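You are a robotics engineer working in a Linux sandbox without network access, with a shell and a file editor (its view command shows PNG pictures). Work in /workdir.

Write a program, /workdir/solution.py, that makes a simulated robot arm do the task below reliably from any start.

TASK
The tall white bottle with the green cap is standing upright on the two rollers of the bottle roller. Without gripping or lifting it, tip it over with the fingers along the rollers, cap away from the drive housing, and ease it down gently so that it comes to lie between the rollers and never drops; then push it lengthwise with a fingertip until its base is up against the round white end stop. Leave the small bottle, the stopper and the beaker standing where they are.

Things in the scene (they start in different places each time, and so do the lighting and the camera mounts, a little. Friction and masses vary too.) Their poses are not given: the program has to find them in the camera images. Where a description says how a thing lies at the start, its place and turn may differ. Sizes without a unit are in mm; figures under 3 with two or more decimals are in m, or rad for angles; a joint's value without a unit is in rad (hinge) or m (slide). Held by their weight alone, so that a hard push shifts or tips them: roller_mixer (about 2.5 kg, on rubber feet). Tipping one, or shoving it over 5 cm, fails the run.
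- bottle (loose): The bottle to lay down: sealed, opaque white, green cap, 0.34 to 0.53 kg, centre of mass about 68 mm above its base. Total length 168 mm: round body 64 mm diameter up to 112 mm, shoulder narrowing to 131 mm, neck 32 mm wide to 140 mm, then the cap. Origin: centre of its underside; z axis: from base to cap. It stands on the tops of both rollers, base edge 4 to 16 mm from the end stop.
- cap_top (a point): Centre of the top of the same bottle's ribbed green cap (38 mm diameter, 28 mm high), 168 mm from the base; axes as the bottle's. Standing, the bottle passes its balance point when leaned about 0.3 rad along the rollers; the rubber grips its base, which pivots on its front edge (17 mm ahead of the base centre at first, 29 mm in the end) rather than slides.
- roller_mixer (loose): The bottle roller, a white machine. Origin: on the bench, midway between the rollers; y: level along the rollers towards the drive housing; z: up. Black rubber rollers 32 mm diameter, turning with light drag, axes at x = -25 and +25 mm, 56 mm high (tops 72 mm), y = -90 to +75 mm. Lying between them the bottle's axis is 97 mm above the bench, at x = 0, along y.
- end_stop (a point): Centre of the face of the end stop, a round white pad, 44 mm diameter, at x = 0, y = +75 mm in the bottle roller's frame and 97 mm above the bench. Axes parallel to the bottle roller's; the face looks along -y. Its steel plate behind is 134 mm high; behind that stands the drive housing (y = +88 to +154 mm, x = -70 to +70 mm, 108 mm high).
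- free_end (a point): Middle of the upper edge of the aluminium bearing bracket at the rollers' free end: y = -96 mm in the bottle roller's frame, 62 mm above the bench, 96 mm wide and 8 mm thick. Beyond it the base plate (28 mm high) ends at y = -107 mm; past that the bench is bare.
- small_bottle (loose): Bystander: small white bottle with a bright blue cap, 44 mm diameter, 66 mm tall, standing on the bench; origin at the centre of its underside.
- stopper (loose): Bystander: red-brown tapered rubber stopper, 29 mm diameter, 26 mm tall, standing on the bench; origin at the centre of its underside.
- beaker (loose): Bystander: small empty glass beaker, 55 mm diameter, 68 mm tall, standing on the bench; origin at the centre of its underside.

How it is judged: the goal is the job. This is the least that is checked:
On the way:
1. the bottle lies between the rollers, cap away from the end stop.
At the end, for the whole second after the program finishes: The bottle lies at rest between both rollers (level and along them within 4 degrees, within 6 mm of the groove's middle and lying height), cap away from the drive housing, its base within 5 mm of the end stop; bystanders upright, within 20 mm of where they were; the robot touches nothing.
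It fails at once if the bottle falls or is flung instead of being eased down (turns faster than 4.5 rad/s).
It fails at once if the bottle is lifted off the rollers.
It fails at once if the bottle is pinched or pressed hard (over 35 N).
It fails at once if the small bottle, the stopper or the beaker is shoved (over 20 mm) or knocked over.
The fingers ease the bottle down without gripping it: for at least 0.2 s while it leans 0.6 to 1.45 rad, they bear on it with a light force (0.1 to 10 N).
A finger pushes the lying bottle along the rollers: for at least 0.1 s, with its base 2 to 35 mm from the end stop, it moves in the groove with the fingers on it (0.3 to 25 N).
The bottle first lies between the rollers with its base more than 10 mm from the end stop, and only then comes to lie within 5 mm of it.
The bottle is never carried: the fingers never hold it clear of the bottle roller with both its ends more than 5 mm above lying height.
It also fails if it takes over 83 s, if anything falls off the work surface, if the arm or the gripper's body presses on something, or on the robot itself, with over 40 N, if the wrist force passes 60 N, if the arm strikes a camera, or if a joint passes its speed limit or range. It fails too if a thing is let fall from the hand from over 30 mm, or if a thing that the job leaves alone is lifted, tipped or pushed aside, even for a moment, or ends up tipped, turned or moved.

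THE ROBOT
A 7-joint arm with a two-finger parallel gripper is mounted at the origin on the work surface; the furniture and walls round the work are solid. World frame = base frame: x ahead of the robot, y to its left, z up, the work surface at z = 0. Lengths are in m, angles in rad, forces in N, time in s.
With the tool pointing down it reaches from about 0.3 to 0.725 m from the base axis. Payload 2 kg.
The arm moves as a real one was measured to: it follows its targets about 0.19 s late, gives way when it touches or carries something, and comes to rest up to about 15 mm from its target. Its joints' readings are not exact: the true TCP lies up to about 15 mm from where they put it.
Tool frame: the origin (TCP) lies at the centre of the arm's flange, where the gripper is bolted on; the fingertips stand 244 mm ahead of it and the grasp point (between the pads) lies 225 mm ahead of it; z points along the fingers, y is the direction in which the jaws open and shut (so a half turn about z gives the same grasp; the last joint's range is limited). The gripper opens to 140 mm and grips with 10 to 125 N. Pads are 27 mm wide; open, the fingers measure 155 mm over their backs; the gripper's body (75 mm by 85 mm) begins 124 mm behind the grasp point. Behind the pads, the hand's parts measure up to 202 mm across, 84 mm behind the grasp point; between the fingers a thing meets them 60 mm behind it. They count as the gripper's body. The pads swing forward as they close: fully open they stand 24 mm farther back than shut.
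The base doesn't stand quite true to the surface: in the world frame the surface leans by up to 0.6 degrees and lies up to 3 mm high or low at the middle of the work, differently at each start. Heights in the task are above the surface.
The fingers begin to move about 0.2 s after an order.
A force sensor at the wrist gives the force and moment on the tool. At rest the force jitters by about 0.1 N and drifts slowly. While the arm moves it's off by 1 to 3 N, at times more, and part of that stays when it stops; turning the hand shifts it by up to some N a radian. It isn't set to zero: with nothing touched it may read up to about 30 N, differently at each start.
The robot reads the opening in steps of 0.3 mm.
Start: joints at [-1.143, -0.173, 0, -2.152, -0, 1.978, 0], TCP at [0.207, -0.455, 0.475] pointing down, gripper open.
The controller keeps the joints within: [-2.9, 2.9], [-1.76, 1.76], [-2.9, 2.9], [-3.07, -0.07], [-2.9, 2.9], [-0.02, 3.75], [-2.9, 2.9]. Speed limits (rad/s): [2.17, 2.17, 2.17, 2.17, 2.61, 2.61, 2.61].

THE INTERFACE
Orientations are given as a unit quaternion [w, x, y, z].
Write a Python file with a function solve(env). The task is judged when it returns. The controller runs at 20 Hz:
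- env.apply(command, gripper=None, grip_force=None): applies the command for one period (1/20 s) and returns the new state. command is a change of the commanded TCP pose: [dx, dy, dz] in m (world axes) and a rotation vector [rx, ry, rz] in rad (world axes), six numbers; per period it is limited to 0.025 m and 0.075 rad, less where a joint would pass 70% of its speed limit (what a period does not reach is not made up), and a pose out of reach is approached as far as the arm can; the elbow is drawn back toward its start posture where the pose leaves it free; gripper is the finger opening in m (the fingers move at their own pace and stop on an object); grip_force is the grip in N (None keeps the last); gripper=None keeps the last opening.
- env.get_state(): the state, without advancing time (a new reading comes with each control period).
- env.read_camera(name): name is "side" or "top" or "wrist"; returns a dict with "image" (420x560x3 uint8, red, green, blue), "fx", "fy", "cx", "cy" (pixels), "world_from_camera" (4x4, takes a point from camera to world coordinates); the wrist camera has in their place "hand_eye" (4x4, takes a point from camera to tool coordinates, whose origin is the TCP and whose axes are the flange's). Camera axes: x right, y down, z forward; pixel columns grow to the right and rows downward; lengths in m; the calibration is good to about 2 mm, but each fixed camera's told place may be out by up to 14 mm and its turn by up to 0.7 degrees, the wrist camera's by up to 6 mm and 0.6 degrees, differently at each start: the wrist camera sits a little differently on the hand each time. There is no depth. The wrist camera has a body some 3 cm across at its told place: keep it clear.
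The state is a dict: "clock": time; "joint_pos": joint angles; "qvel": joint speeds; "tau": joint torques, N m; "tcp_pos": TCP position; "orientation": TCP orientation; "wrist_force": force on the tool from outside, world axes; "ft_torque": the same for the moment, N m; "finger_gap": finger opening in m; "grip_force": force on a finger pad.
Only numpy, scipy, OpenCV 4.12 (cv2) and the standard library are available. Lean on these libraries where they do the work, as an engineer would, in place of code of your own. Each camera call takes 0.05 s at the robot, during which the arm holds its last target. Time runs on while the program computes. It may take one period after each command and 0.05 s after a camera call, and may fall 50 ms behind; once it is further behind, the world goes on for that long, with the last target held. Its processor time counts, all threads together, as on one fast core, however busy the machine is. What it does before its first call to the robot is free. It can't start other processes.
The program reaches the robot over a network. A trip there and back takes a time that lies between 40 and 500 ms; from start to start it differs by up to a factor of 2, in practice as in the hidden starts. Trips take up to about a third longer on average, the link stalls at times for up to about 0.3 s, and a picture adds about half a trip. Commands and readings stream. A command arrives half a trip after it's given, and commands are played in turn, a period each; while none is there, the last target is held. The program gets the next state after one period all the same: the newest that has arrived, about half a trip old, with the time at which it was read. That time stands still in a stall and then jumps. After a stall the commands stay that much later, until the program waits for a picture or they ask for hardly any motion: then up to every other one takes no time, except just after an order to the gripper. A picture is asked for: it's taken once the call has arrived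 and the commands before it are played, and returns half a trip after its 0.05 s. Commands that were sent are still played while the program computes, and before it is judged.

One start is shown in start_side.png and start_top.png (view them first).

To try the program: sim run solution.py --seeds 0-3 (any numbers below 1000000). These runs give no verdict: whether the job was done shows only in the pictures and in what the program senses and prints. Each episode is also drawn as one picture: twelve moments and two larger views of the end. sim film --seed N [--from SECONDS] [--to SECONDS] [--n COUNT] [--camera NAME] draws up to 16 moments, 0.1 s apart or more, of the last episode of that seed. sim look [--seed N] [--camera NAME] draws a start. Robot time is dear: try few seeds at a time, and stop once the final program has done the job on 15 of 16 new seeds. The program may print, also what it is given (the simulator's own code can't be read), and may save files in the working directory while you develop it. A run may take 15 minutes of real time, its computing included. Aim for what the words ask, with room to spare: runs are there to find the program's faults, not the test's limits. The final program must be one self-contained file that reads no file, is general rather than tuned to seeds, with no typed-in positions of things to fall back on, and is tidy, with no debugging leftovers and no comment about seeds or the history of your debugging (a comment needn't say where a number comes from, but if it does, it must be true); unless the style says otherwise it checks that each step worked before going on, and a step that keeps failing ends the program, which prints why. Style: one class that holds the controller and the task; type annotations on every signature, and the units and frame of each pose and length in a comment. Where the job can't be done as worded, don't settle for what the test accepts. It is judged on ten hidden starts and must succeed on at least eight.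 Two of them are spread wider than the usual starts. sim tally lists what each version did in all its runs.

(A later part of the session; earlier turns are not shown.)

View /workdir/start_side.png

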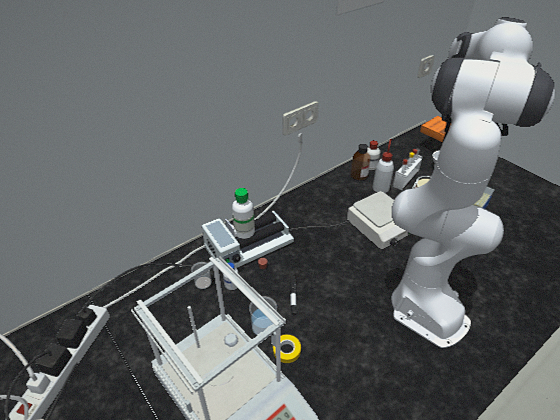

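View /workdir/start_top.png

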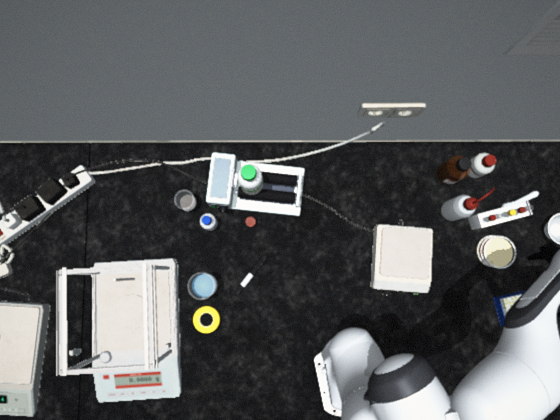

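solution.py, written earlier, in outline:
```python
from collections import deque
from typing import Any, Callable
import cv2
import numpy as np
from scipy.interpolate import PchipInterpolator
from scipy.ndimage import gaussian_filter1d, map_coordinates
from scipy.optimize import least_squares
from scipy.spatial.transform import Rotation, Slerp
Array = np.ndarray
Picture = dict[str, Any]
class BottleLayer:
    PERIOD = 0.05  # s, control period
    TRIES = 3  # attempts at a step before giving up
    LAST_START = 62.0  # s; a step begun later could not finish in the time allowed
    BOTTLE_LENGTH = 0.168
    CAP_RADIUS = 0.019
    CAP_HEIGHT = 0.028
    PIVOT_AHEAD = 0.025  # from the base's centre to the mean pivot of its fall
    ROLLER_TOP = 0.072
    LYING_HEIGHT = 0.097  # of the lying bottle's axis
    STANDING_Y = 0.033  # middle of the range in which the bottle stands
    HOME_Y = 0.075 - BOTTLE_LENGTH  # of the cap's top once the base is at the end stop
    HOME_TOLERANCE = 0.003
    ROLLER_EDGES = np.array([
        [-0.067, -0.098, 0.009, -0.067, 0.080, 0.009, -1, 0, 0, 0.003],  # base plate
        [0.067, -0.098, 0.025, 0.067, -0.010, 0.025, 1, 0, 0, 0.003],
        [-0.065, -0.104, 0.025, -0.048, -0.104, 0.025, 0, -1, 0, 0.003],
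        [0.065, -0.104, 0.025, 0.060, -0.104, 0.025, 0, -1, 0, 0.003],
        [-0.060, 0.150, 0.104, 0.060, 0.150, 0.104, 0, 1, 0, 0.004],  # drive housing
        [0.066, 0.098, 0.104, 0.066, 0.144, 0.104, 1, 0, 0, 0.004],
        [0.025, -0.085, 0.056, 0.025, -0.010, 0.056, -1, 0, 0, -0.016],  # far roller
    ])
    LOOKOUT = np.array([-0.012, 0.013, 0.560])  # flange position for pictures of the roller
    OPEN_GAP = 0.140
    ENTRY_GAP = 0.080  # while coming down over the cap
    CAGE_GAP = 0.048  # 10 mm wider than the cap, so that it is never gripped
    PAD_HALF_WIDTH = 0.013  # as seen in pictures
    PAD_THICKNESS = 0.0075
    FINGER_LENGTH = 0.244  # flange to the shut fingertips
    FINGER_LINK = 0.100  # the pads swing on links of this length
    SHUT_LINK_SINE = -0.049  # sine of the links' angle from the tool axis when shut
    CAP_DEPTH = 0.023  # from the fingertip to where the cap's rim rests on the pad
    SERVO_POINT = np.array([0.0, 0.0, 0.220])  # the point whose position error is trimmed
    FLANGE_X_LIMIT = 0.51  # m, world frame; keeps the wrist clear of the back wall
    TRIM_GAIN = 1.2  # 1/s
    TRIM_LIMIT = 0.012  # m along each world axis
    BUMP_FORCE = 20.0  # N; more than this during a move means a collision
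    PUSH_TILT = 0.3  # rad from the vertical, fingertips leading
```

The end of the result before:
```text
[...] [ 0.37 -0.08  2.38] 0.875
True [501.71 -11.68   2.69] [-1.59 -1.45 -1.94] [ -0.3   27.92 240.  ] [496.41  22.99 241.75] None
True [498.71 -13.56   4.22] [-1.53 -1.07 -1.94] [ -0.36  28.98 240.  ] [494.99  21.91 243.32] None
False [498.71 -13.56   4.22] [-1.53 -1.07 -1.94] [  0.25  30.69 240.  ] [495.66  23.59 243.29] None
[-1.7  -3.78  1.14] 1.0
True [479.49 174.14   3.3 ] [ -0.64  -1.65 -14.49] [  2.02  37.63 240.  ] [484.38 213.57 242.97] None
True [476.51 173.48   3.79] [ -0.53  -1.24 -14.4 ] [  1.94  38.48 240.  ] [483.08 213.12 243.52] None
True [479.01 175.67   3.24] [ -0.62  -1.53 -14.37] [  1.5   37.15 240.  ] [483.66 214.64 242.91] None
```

```bash
cd /workdir; cat solution.py dev/tail.py > dev/run.py; sim run dev/run.py --seeds 0
```

```text
seed 0: ran (46.05 s, 0.09 s of it while the program computed)
  peaks (forces smoothed over 0.04 s; joint_speed as a share of its limit): {'wrist_N': 10.15, 'joint_speed': 0.36}
  printed:
      edges 8 1.0 [-1.8 -3.5  1.3] [-0.26  0.23  0.34]
      edges 7 1.0 [ 2.1 -6.9  2.4] [-0.78 -1.45 -0.82]
    look 4.7-5.1 (array([  1.5,  36.5, 240. ]), False)
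    straddle 5.1-9.0 [ -1.   38.7 240. ]
    ease_down 9.0-21.9 
      edges 7 0.27 [  8.3  -4.4 -14.6] [0.22 0.61 6.69]
      edges 7 0.86 [ 0.6  0.5 -0.4] [-1.21 -1.17 -0.01]
    look 25.4-25.8 (array([  -1. , -152.5,   97. ]), True)
    push_home 25.8-41.5 
      edges 7 0.17 [  8.   -8.3 -17.6] [  0.13  -0.12 -11.01]
      edges 7 0.94 [-0.   0.4  0.4] [-0.86 -1.48 -0.02]
    look 44.2-44.6 (array([ -0.5, -94.2,  97. ]), True)
    Done: the bottle lies between the rollers, its base 1.2 mm from the end stop.
    log 479_174 roller [0.479 0.174 0.002] yaw -14.6 swing 0.0
seed 0 drawn, picture: /workdir/pics/film_5_0.png
1 run
```

```bash
cd /workdir; sim film --seed 0 --from 8.5 --to 22 --n 16 --camera wrist; cat > dev/l.py <<'E'
import sys; sys.path.insert(0,'.')
import pickle,numpy as np,cv2
from solution import *
np.set_printoptions(precision=1,suppress=True,linewidth=200)
B=BottleLayer.__new__(BottleLayer); inv=np.linalg.inv
L,P=pickle.load(open(f'dev/log_{sys.argv[1]}.pkl','rb'))
ph=None
for i,(p,t,g,tr,s,M) in enumerate(L):
    if p!=ph: ph=p; f0=s['wrist_force']; print(p)
    if p in sys.argv[2:] and i%5==0:
        B.state=s; T=inv(M)@B.measured(); w=[0,g/2,B.finger_length(g)-.023] if g else [0,-.0075,.244]
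        w2=[0,s['finger_gap']/2,B.finger_length(s['finger_gap'])-.023] if g else w
        print('%.2f'%s['clock'],B.transform(inv(M)@t,w)*1e3,B.transform(T,w2)*1e3,'trim',tr*1e3,'F',M[:3,:3].T@(s['wrist_force']-f0),'gap %.1f %.1f'%(g*1e3,s['finger_gap']*1e3),'%.1f'%s['grip_force'])
E
python3 dev/l.py 479_174 straddle ease_down push_home
```

View /workdir/pics/film_5_0.png

```text
picture: /workdir/pics/part_0_0.png
go_to_lookout
look
straddle
5.30 [-12.2 -15.7 330.2] [-21.9 -52.  358.5] trim [0. 0. 0.] F [0.5 0.1 0.2] gap 80.0 140.0 0.0
5.55 [ -2.3  -6.9 296. ] [-14.7 -24.4 336.1] trim [0. 0. 0.] F [0.2 0.4 2.7] gap 80.0 94.8 0.0
5.79 [  1.5  -3.5 282.8] [ -5.   -6.8 300. ] trim [ 0.  -0.1 -0. ] F [ 1.2 -0.9  0.6] gap 80.0 79.9 0.0
6.05 [  1.5  -3.5 277.2] [ -2.2  -3.  281.3] trim [ 0.7 -0.5  0.1] F [ 0.2  0.3 -0. ] gap 80.0 79.9 0.0
6.29 [  1.5  -3.5 265.5] [ -0.5  -3.2 279.7] trim [ 1.4 -0.9  0.2] F [ 0.  -0.5  0.8] gap 80.0 79.9 0.0
6.55 [  1.5  -3.5 252.3] [  0.3  -3.7 268.7] trim [ 1.7 -1.   0.3] F [-0.5 -1.   0.2] gap 80.0 79.9 0.0
6.80 [  1.5  -3.5 242.7] [  0.8  -3.9 254.7] trim [ 1.9 -0.9  0.3] F [-0.2 -0.3  0.1] gap 80.0 79.9 0.0
7.05 [  1.5  -3.5 240. ] [  0.9  -4.  244.9] trim [ 2.1 -0.9  0.3] F [ 0.4 -0.5  0.4] gap 80.0 79.9 0.0
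7.30 [  1.5  -3.5 240. ] [  0.8  -4.1 242.4] trim [ 2.3 -0.7  0.3] F [0.3 0.3 0.3] gap 80.0 79.9 0.0
7.55 [  1.5  -3.5 240. ] [  0.9  -4.  242.6] trim [ 2.5 -0.6  0.3] F [0.4 0.2 0.4] gap 80.0 79.9 0.0
7.80 [  1.5  -3.5 240. ] [  1.   -4.  242.7] trim [ 2.7 -0.5 -0.3] F [0.6 0.5 0.2] gap 80.0 79.9 0.0
8.05 [  1.5  -3.5 240. ] [  1.2  -3.9 242.5] trim [ 2.8 -0.5 -1.2] F [0.5 0.6 0. ] gap 80.0 79.9 0.0
8.30 [  1.5  -3.5 240. ] [  1.5  -3.7 241.7] trim [ 2.9 -0.4 -1.9] F [0.6 0.2 0.4] gap 80.0 79.9 0.0
8.55 [  1.5  -3.5 240. ] [  1.6  -3.6 240.9] trim [ 2.9 -0.4 -2.2] F [0.3 0.1 0.4] gap 80.0 79.9 0.0
8.94 [  1.5  -3.5 240. ] [  1.7  -3.5 240.6] trim [ 2.9 -0.4 -2.2] F [0.5 0.  0.4] gap 80.0 79.9 0.0
ease_down
9.19 [  0.6  13.2 237.1] [  1.7  -3.5 240.7] trim [ 2.8 -0.3 -2.3] F [-0.  -0.3 -0. ] gap 48.0 79.9 0.0
9.44 [ -0.9  14.7 240. ] [  0.9  13.4 236.3] trim [ 2.8 -0.3 -2.3] F [-0.2  0.   0.4] gap 48.0 48.0 0.0
9.69 [ -1.   13.2 240.1] [ -0.4  15.2 236.3] trim [ 2.8 -0.6 -2.2] F [ 0.1 -0.1 -0.3] gap 48.0 48.0 0.0
9.94 [ -1.   10.8 240.1] [  1.1  13.8 236.4] trim [ 3.1 -1.  -2.1] F [-0.2  0.1 -0.3] gap 48.0 48.0 0.0
10.19 [ -1.    7.8 240. ] [  5.3  11.1 236.7] trim [ 2.2 -0.5 -1.4] F [-0.   0.8  0. ] gap 48.0 48.0 0.0
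10.43 [ -1.    4.1 239.8] [  7.1   7.3 237. ] trim [ 0.   0.2 -0.3] F [ 0.2  0.5 -0.4] gap 48.0 48.0 0.1
10.69 [ -1.   -0.  239.5] [  5.9   3.6 237.8] trim [-2.2  0.9  0.6] F [0.9 0.2 0.3] gap 48.0 48.0 0.1
10.93 [ -1.   -4.7 239.1] [  4.1  -0.4 238.9] trim [-4.1  1.5  1.2] F [ 0.4 -0.1 -0.8] gap 48.0 48.0 0.1
11.19 [ -1.   -9.8 238.5] [  2.1  -5.2 239.3] trim [-5.4  1.9  1.5] F [-0.6  0.5 -0.7] gap 48.0 48.0 0.1
11.44 [ -1.  -15.3 237.6] [  0.5 -10.4 239. ] trim [-6.1  2.1  1.6] F [ 0.3 -0.2 -1.2] gap 48.0 48.0 0.1
11.69 [ -1.  -21.  236.5] [ -0.7 -15.8 238.2] trim [-6.5  2.1  1.7] F [ 0.2 -0.4  0.7] gap 48.0 48.0 0.1
11.93 [ -1.  -27.  235.1] [ -1.5 -21.3 237.1] trim [-6.5  2.1  1.8] F [1.4 0.1 0.1] gap 48.0 48.0 0.1
12.19 [ -1.  -33.2 233.4] [ -2.1 -27.4 235.6] trim [-6.3  2.1  1.8] F [ 0.3 -0.1 -0.1] gap 48.0 48.0 0.1
12.44 [ -0.9 -39.4 231.5] [ -2.6 -33.3 234. ] trim [-6.   2.   1.9] F [-0.7  0.5  0.6] gap 48.0 48.0 0.0
12.69 [ -0.9 -45.7 229.3] [ -2.9 -39.2 232. ] trim [-5.5  1.9  2. ] F [-0.2 -0.2  0.2] gap 48.0 48.0 0.0
12.94 [ -0.9 -51.9 226.8] [ -3.1 -45.  229.8] trim [-5.   1.7  2.1] F [ 0.2 -0.3  0.3] gap 48.0 48.0 0.0
13.19 [ -0.9 -58.  224.1] [ -2.9 -51.3 227.3] trim [-4.4  1.5  2.2] F [0.  0.3 0.7] gap 48.0 48.0 0.0
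13.44 [ -0.9 -64.  221.1] [ -2.4 -57.9 224.5] trim [-3.9  1.4  2.4] F [-0.9  0.4  0.7] gap 48.0 48.0 0.1
13.69 [ -0.9 -70.2 217.7] [ -2.1 -64.  221.4] trim [-3.5  1.2  2.5] F [0.2 0.2 0.4] gap 49.0 48.0 0.1
13.94 [ -0.8 -76.7 213.7] [ -2. -70. 218.] trim [-3.2  1.1  2.6] F [-0.9 -0.5  0.4] gap 54.6 48.0 0.1
14.18 [ -0.8 -83.4 209.2] [ -2.  -76.6 214.2] trim [-2.9  1.   2.7] F [-0.2  0.   0.8] gap 60.5 53.4 0.1
14.44 [ -0.8 -90.2 204.2] [ -2.  -83.4 209.7] trim [-2.6  0.8  2.8] F [ 0.  -0.3 -0.2] gap 66.6 59.1 0.2
14.69 [ -0.7 -96.8 198.7] [ -2.  -90.3 204.8] trim [-2.2  0.7  2.8] F [-0.  -0.3  0. ] gap 72.9 65.4 0.2
14.94 [  -0.7 -103.3  192.7] [ -2.4 -97.  199.9] trim [-1.8  0.7  2.8] F [-0.1 -0.9  0. ] gap 79.4 71.7 0.3
15.19 [  -0.7 -109.6  186.3] [  -3.1 -103.2  195.1] trim [-1.2  0.6  2.7] F [ 0.3 -0.1  0.6] gap 85.9 78.1 0.3
15.44 [  -0.6 -115.5  179.6] [  -3.8 -109.   190.5] trim [-0.3  0.7  2.5] F [-0.  -0.6  0.3] gap 92.4 84.4 0.3
15.69 [  -0.6 -121.   172.6] [  -3.7 -114.6  184.8] trim [0.8 0.9 2.2] F [ 0.3 -0.7 -0. ] gap 98.9 91.0 0.4
15.94 [  -0.5 -126.1  165.4] [  -2.6 -120.2  177.7] trim [1.7 1.1 2.1] F [-0.4 -0.5  0.4] gap 105.3 97.6 0.5
16.19 [  -0.5 -130.6  158.2] [  -1.3 -125.   170.5] trim [2.2 1.2 2. ] F [ 0.5 -1.2  0.4] gap 111.6 104.0 0.5
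16.40 [  -0.4 -134.7  151. ] [  -0.6 -128.4  164.3] trim [2.4 1.3 2. ] F [-0.7 -2.2  1. ] gap 117.6 109.0 0.6
16.69 [  -0.4 -138.2  143.9] [  -0.3 -133.2  155.7] trim [2.5 1.2 2. ] F [-1.  -0.7  0.3] gap 123.4 116.3 0.5
16.94 [  -0.4 -141.3  137.1] [  -0.1 -136.8  148.6] trim [2.4 1.  2. ] F [ 0.3 -1.2 -0.3] gap 128.8 122.0 0.4
17.19 [  -0.3 -143.8  130.7] [   0.1 -140.6  141.5] trim [2.3 0.8 2. ] F [ 0.3 -0.7 -0.1] gap 133.9 127.7 0.4
17.44 [  -0.3 -146.1  124.3] [   0.3 -143.6  134.8] trim [2.2 0.8 2. ] F [ 0.  -1.2 -0.8] gap 138.8 132.7 0.4
17.69 [  -0.2 -148.1  117.7] [   0.4 -146.   128.6] trim [2.1 0.8 2. ] F [-0.7 -0.6 -0.5] gap 140.0 137.8 0.4
17.94 [  -0.2 -149.8  110.9] [   0.6 -148.1  121.8] trim [2.  0.9 2. ] F [-0.1 -0.2  0.5] gap 140.0 140.0 0.5
18.19 [  -0.2 -151.3  104.2] [   0.9 -150.3  114.7] trim [1.9 1.2 1.9] F [-0.3 -1.4 -0.5] gap 140.0 140.0 0.5
18.38 [  -0.1 -152.4   97.7] [   1.  -151.5  109.6] trim [1.7 1.5 1.8] F [ 0.2 -0.4  0.6] gap 140.0 140.0 0.5
18.69 [  -0.1 -153.3   91.4] [   1.1 -153.2  100.9] trim [1.4 1.8 1.8] F [-0.3 -0.5 -0.3] gap 140.0 140.0 0.5
18.94 [  -0.  -153.8   85.6] [   0.9 -154.2   94.3] trim [1.2 2.1 1.7] F [ 0.6 -0.7 -0. ] gap 140.0 140.0 0.6
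19.18 [  -0.  -154.2   80.4] [   0.4 -154.8   88.4] trim [1.1 2.3 1.7] F [-0.5 -1.1  0.3] gap 140.0 140.0 0.6
19.44 [   0.  -154.3   75.9] [  -0.2 -155.1   82.7] trim [1.2 2.5 1.7] F [-0.2 -0.8 -0.5] gap 140.0 140.0 0.7
19.69 [   0.  -154.4   72.3] [  -0.7 -154.8   78.8] trim [1.4 2.6 1.6] F [-0.3 -1.1  0.9] gap 140.0 140.0 0.4
19.94 [   0.1 -154.4   69.6] [  -1.  -153.4   75.9] trim [1.6 2.4 1.7] F [-0.1 -0.4  1.1] gap 140.0 140.0 0.0
20.19 [   0.1 -154.3   67.7] [  -1.4 -152.6   73.4] trim [1.9 1.8 1.7] F [ 0.2 -0.1  1.5] gap 140.0 140.0 0.0
20.44 [   0.1 -154.3   66.4] [  -1.7 -153.2   71.3] trim [2.3 1.2 1.7] F [ 0.3 -0.1  1.3] gap 140.0 140.0 0.0
20.69 [   0.1 -154.3   66.2] [  -1.9 -153.9   69.7] trim [2.4 1.1 1.7] F [ 0.7 -0.2  1. ] gap 140.0 140.0 0.0
20.94 [   0.1 -154.5   66.3] [  -2.  -154.2   69. ] trim [2.6 1.  1.7] F [ 0.2 -0.5  1.1] gap 140.0 140.0 0.0
21.19 [   0.1 -160.9   69.5] [  -2.  -154.3   68.9] trim [3.2 0.7 1.4] F [ 0.4 -0.2  1.3] gap 140.0 140.0 0.0
21.44 [   0.1 -172.8   75.5] [  -0.  -158.2   69.1] trim [3.6 0.4 1. ] F [-0.5  0.1  1.4] gap 140.0 140.0 0.0
21.69 [   0.1 -183.2   80.7] [   4.7 -168.4   70.5] trim [2.9 0.7 1.2] F [-0.5 -0.1  1.3] gap 140.0 140.0 0.0
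go_to_lookout
look
push_home
26.06 [-14.   14.2 313.4] [-11.5  22.4 315.8] trim [1.6 1.5 2. ] F [-0.2 -0.5  0.4] gap 0.0 140.0 0.0
26.31 [-12.5  -5.4 295.7] [-11.3  22.  315.9] trim [1.6 1.5 2. ] F [-0.1 -0.3 -0.3] gap 0.0 140.0 0.0
26.56 [ -9.9 -39.1 265.9] [ -9.1  11.9 310. ] trim [1.6 1.5 2. ] F [-0.1  0.6  0. ] gap 0.0 80.3 0.0
26.81 [ -6.8 -80.2 230.6] [  0.1 -18.2 283.9] trim [1.6 1.5 2. ] F [-1.2 -0.5 -0.8] gap 0.0 17.7 0.0
26.92 [  -3.7 -120.6  197. ] [  2.6 -34.5 269.5] trim [1.6 1.5 2. ] F [-0.3  1.2 -0.7] gap 0.0 0.0 0.0
27.30 [  -1.4 -152.3  171.4] [  3.7 -98.2 217.2] trim [1.6 1.5 2. ] F [ 0.8 -0.9 -2.2] gap 0.0 0.0 0.0
27.55 [  -0.1 -169.   158.2] [   3.4 -131.   189.9] trim [1.6 1.5 2. ] F [ 0.2  0.8 -1.2] gap 0.0 0.0 0.0
27.81 [   0.  -170.3  154.7] [   1.9 -161.9  166.6] trim [0.8 1.8 1.7] F [ 0.4 -0.3  0.4] gap 0.0 0.0 0.0
28.06 [   0. -169.  142.] [   0.2 -172.2  158.8] trim [0.4 2.4 1.2] F [ 0.2 -0.7  0.5] gap 0.0 0.0 0.0
28.31 [   0.  -167.1  123.1] [  -0.4 -170.8  155.4] trim [0.4 2.8 1.1] F [-0.3 -0.2  0.6] gap 0.0 0.0 0.0
28.42 [   0.  -165.4  105.8] [  -0.9 -169.7  151.2] trim [0.5 2.7 1.1] F [-1.  -0.7  1.4] gap 0.0 0.0 0.0
28.80 [   0.  -164.5   97.3] [  -2.3 -165.9  123.4] trim [0.7 2.4 1.1] F [-0.1 -0.6  0.4] gap 0.0 0.0 0.0
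29.06 [   0.  -164.5   97. ] [  -1.9 -164.4  109. ] trim [1.2 1.8 1.1] F [-0.1  0.2  0.7] gap 0.0 0.0 0.0
29.31 [   0.  -164.5   97. ] [  -2.  -163.3  100.4] trim [1.5 1.2 1.1] F [-0.4 -0.4  0.3] gap 0.0 0.0 0.0
29.56 [   0.  -164.5   97. ] [  -1.8 -163.7   99.5] trim [1.9 0.6 0.9] F [-0.3 -0.1 -0.1] gap 0.0 0.0 0.0
29.81 [   0.  -164.5   97. ] [  -1.4 -164.3   99.7] trim [2.2 0.3 0.1] F [-0.2  0.3  0.2] gap 0.0 0.0 0.0
30.06 [   0.  -164.5   97. ] [  -1.2 -164.7   99.7] trim [ 2.5  0.1 -0.7] F [-0.1  0.   0.3] gap 0.0 0.0 0.0
30.15 [   0.  -164.5   97. ] [  -1.2 -164.8   99.5] trim [ 2.8  0.1 -1.5] F [-0.3 -0.3  0.4] gap 0.0 0.0 0.0
30.56 [   0.  -164.5   97. ] [  -1.1 -164.9   98.1] trim [ 3.1  0.1 -2.1] F [-0.1 -0.4  0.3] gap 0.0 0.0 0.0
30.81 [   0.  -164.5   97. ] [  -0.9 -164.9   97.2] trim [ 3.1  0.1 -2.1] F [-0.2 -0.1  0.6] gap 0.0 0.0 0.0
31.06 [   0.  -163.3   97. ] [  -0.8 -164.9   96.6] trim [ 3.2  0.1 -2.1] F [-0.  -0.3  0.6] gap 0.0 0.0 0.0
31.31 [   0.  -161.8   97. ] [  -0.8 -164.8   96.5] trim [ 3.3  0.  -2. ] F [ 0.4 -0.   0.4] gap 0.0 0.0 0.0
31.56 [   0.  -160.3   97. ] [  -0.9 -163.6   96.5] trim [ 3.5 -0.  -1.9] F [-0.  -0.3  0.5] gap 0.0 0.0 0.0
31.80 [   0.  -158.8   97. ] [  -0.9 -162.1   96.5] trim [ 3.6 -0.1 -1.8] F [ 0.1 -0.4  0.5] gap 0.0 0.0 0.0
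32.06 [   0.  -157.3   97. ] [  -1.  -160.7   96.5] trim [ 3.8 -0.1 -1.6] F [-0.1  0.   0.7] gap 0.0 0.0 0.0
32.31 [   0.  -155.8   97. ] [  -1.1 -159.3   96.5] trim [ 4.  -0.1 -1.5] F [ 0.5 -0.4 -0.1] gap 0.0 0.0 0.0
32.56 [   0.  -154.3   97. ] [  -1.1 -157.9   96.5] trim [ 4.2 -0.2 -1.4] F [-0.1 -0.2  0.2] gap 0.0 0.0 0.0
32.81 [   0.  -152.8   97. ] [  -1.2 -156.5   96.4] trim [ 4.5 -0.3 -1.2] F [-0.2 -0.4  0.5] gap 0.0 0.0 0.0
33.06 [   0.  -151.3   97. ] [  -1.2 -155.1   96.4] trim [ 4.7 -0.3 -1.1] F [-0.5 -0.4  0.7] gap 0.0 0.0 0.0
33.31 [   0.  -149.8   97. ] [  -1.3 -153.8   96.4] trim [ 5.  -0.4 -0.9] F [-0.   0.   0.4] gap 0.0 0.0 0.0
33.56 [   0.  -148.3   97. ] [  -1.4 -152.4   96.4] trim [ 5.2 -0.4 -0.8] F [ 0.1 -0.4  0.4] gap 0.0 0.0 0.0
33.81 [   0.  -144.6   97. ] [  -1.3 -152.1   96.3] trim [ 5.5 -0.5 -0.6] F [-0.1 -1.   0.6] gap 0.0 -0.0 0.5
34.06 [   0.  -140.8   97. ] [  -1.1 -151.9   96.3] trim [ 5.7 -0.6 -0.4] F [-0.1 -2.2  1. ] gap 0.0 -0.0 0.9
34.31 [   0.  -137.1   97. ] [  -1.  -150.2   96.3] trim [ 5.9 -0.6 -0.3] F [-0.7 -2.2  0.6] gap 0.0 -0.0 0.9
34.56 [   0.  -133.3   97. ] [  -0.9 -147.3   96.4] trim [ 6.1 -0.7 -0.1] F [-1.1 -2.2  1. ] gap 0.0 -0.0 0.9
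34.81 [   0.  -129.6   97. ] [  -0.9 -144.4   96.5] trim [ 6.2 -0.7  0. ] F [-0.4 -1.9  1.2] gap 0.0 -0.0 1.0
35.06 [   0.  -125.8   97. ] [  -0.7 -141.7   96.5] trim [ 6.3 -0.7  0.2] F [-0.6 -2.3  0.6] gap 0.0 -0.0 1.0
35.31 [   0.  -122.1   97. ] [  -0.6 -138.9   96.6] trim [ 6.4 -0.7  0.2] F [-1.5 -2.5  1.5] gap 0.0 -0.0 1.0
35.56 [   0.  -118.3   97. ] [  -0.5 -135.6   96.7] trim [ 6.4 -0.7  0.3] F [-0.5 -3.   1.1] gap 0.0 -0.0 1.0
35.80 [   0.  -114.6   97. ] [  -0.5 -131.9   96.7] trim [ 6.4 -0.7  0.4] F [-0.8 -2.4  0.8] gap 0.0 -0.0 1.0
36.06 [   0.  -110.8   97. ] [  -0.4 -128.1   96.8] trim [ 6.4 -0.7  0.4] F [-0.7 -2.1  1.6] gap 0.0 -0.0 1.0
36.31 [   0.  -107.1   97. ] [  -0.4 -124.4   96.9] trim [ 6.4 -0.7  0.4] F [-0.8 -2.5  1.1] gap 0.0 -0.0 1.0
36.55 [   0.  -103.3   97. ] [  -0.3 -120.8   96.9] trim [ 6.4 -0.7  0.4] F [-0.5 -2.3  1.2] gap 0.0 -0.0 1.0
36.80 [  0.  -99.6  97. ] [  -0.3 -117.2   97. ] trim [ 6.4 -0.7  0.3] F [-1.  -2.3  1.1] gap 0.0 -0.0 1.0
37.06 [  0.  -95.8  97. ] [  -0.3 -113.4   97. ] trim [ 6.3 -0.7  0.3] F [-0.5 -2.5  0.8] gap 0.0 -0.0 1.0
37.30 [  0.  -92.1  97. ] [  -0.3 -109.8   97. ] trim [ 6.3 -0.7  0.2] F [-0.6 -2.9  1.1] gap 0.0 -0.0 1.0
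37.56 [  0.  -89.7  97. ] [  -0.3 -106.    97. ] trim [ 6.2 -0.7  0.2] F [-0.6 -2.7  1.3] gap 0.0 -0.0 1.0
37.80 [  0.  -88.2  97. ] [  -0.2 -102.4   96.9] trim [ 6.2 -0.7  0.1] F [-1.1 -2.5  1.1] gap 0.0 -0.0 1.0
38.06 [  0.  -86.7  97. ] [  -0.1 -100.    96.9] trim [ 6.1 -0.6  0.1] F [-1.1 -2.   1. ] gap 0.0 -0.0 1.0
38.30 [  0.  -85.2  97. ] [ -0.  -98.7  96.9] trim [ 6.  -0.6  0.1] F [-0.4 -2.4  0.9] gap 0.0 -0.0 1.0
38.55 [  0.  -83.7  97. ] [ -0.  -97.1  96.9] trim [ 5.9 -0.6  0.1] F [-0.7 -2.4  1.4] gap 0.0 -0.0 1.0
38.81 [  0.  -82.2  97. ] [ -0.  -95.5  96.9] trim [ 5.7 -0.6  0. ] F [-0.6 -2.4  1.1] gap 0.0 -0.0 1.0
39.05 [  0.  -80.7  97. ] [ -0.1 -93.9  97. ] trim [ 5.6 -0.5 -0. ] F [-0.6 -2.1  1.5] gap 0.0 -0.0 1.0
39.31 [  0.  -79.2  97. ] [ -0.1 -93.   97. ] trim [ 5.5 -0.5 -0.1] F [-1.  -3.5  1.8] gap 0.0 -0.0 1.7
39.56 [  0.  -77.7  97. ] [ -0.1 -92.9  97. ] trim [ 5.4 -0.5 -0.1] F [-1.1 -4.1  1.8] gap 0.0 -0.0 2.0
39.81 [  0.  -76.2  97. ] [ -0.  -92.8  97. ] trim [ 5.3 -0.5 -0.2] F [-1.3 -5.3  2.3] gap 0.0 -0.0 2.5
40.06 [  0.  -74.7  97. ] [ -0.  -92.7  97. ] trim [ 5.2 -0.4 -0.2] F [-1.6 -5.9  2.5] gap 0.0 -0.0 3.1
40.31 [  0.  -73.2  97. ] [  0.  -92.6  97. ] trim [ 5.1 -0.4 -0.3] F [-1.6 -7.2  2.8] gap 0.0 -0.0 3.6
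40.56 [  0.  -73.2  97. ] [  0.  -92.5  96.9] trim [ 5.  -0.4 -0.3] F [-1.6 -8.2  3.4] gap 0.0 -0.0 4.1
40.81 [  0.  -83.2  97. ] [  0.1 -92.4  96.9] trim [ 5.1  0.6 -0.4] F [-1.8 -9.1  3.6] gap 0.0 -0.0 4.6
41.06 [  0.  -98.5  97. ] [  0.1 -92.6  96.9] trim [ 5.   0.6 -0.4] F [-2.3 -7.7  3.3] gap 0.0 -0.0 3.9
41.31 [   0.  -110.1   97. ] [  0.5 -93.4  96.9] trim [ 4.8  0.7 -0.5] F [-0.3 -0.2  0.3] gap 0.0 -0.0 0.3
go_to_lookout
look
```

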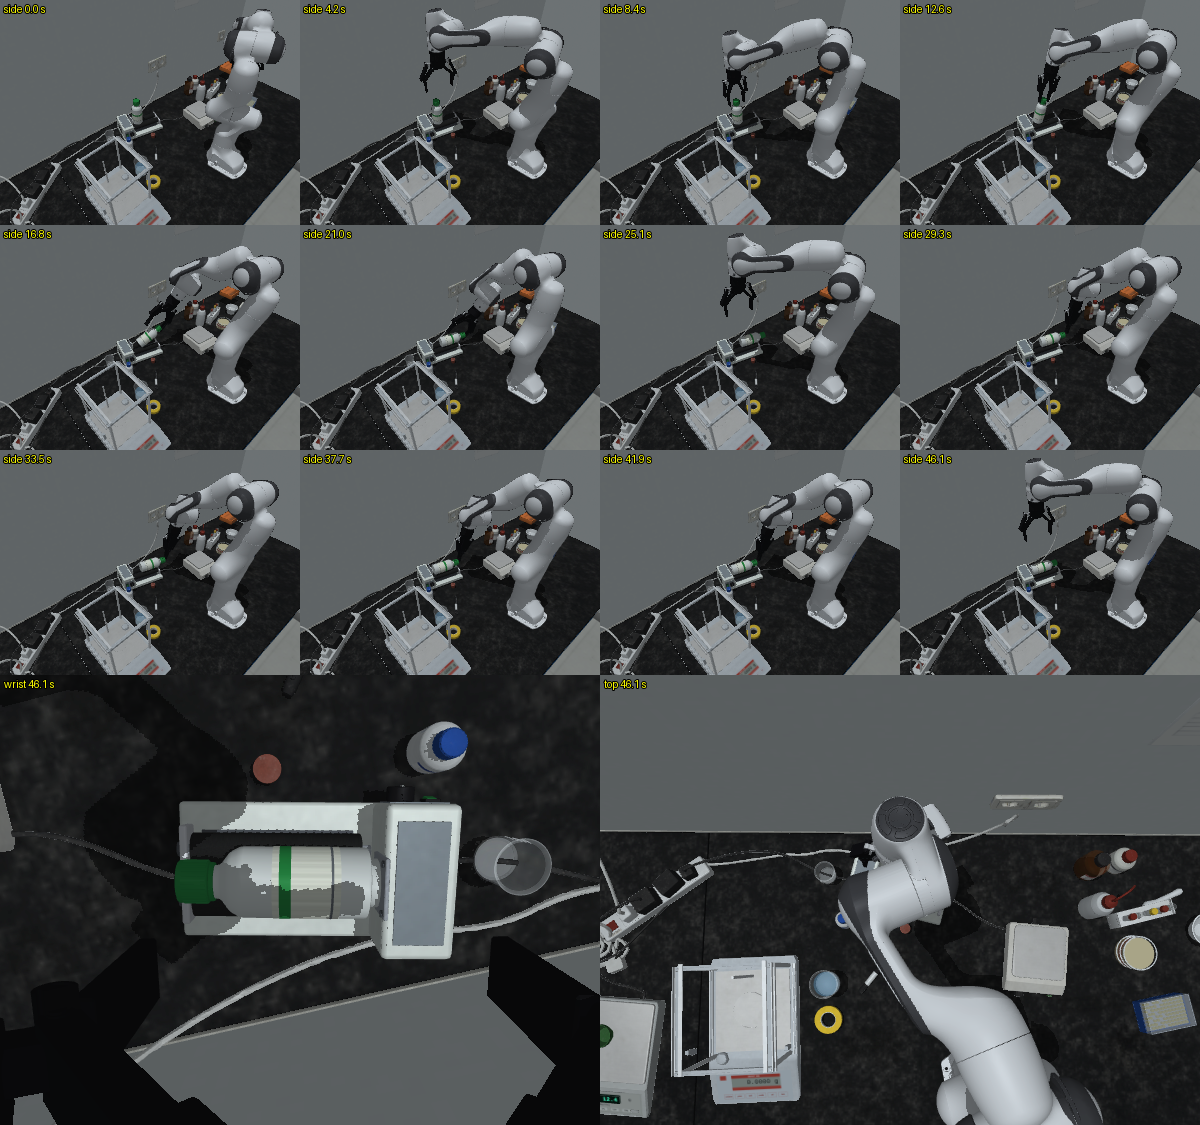

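View /workdir/pics/part_0_0.png

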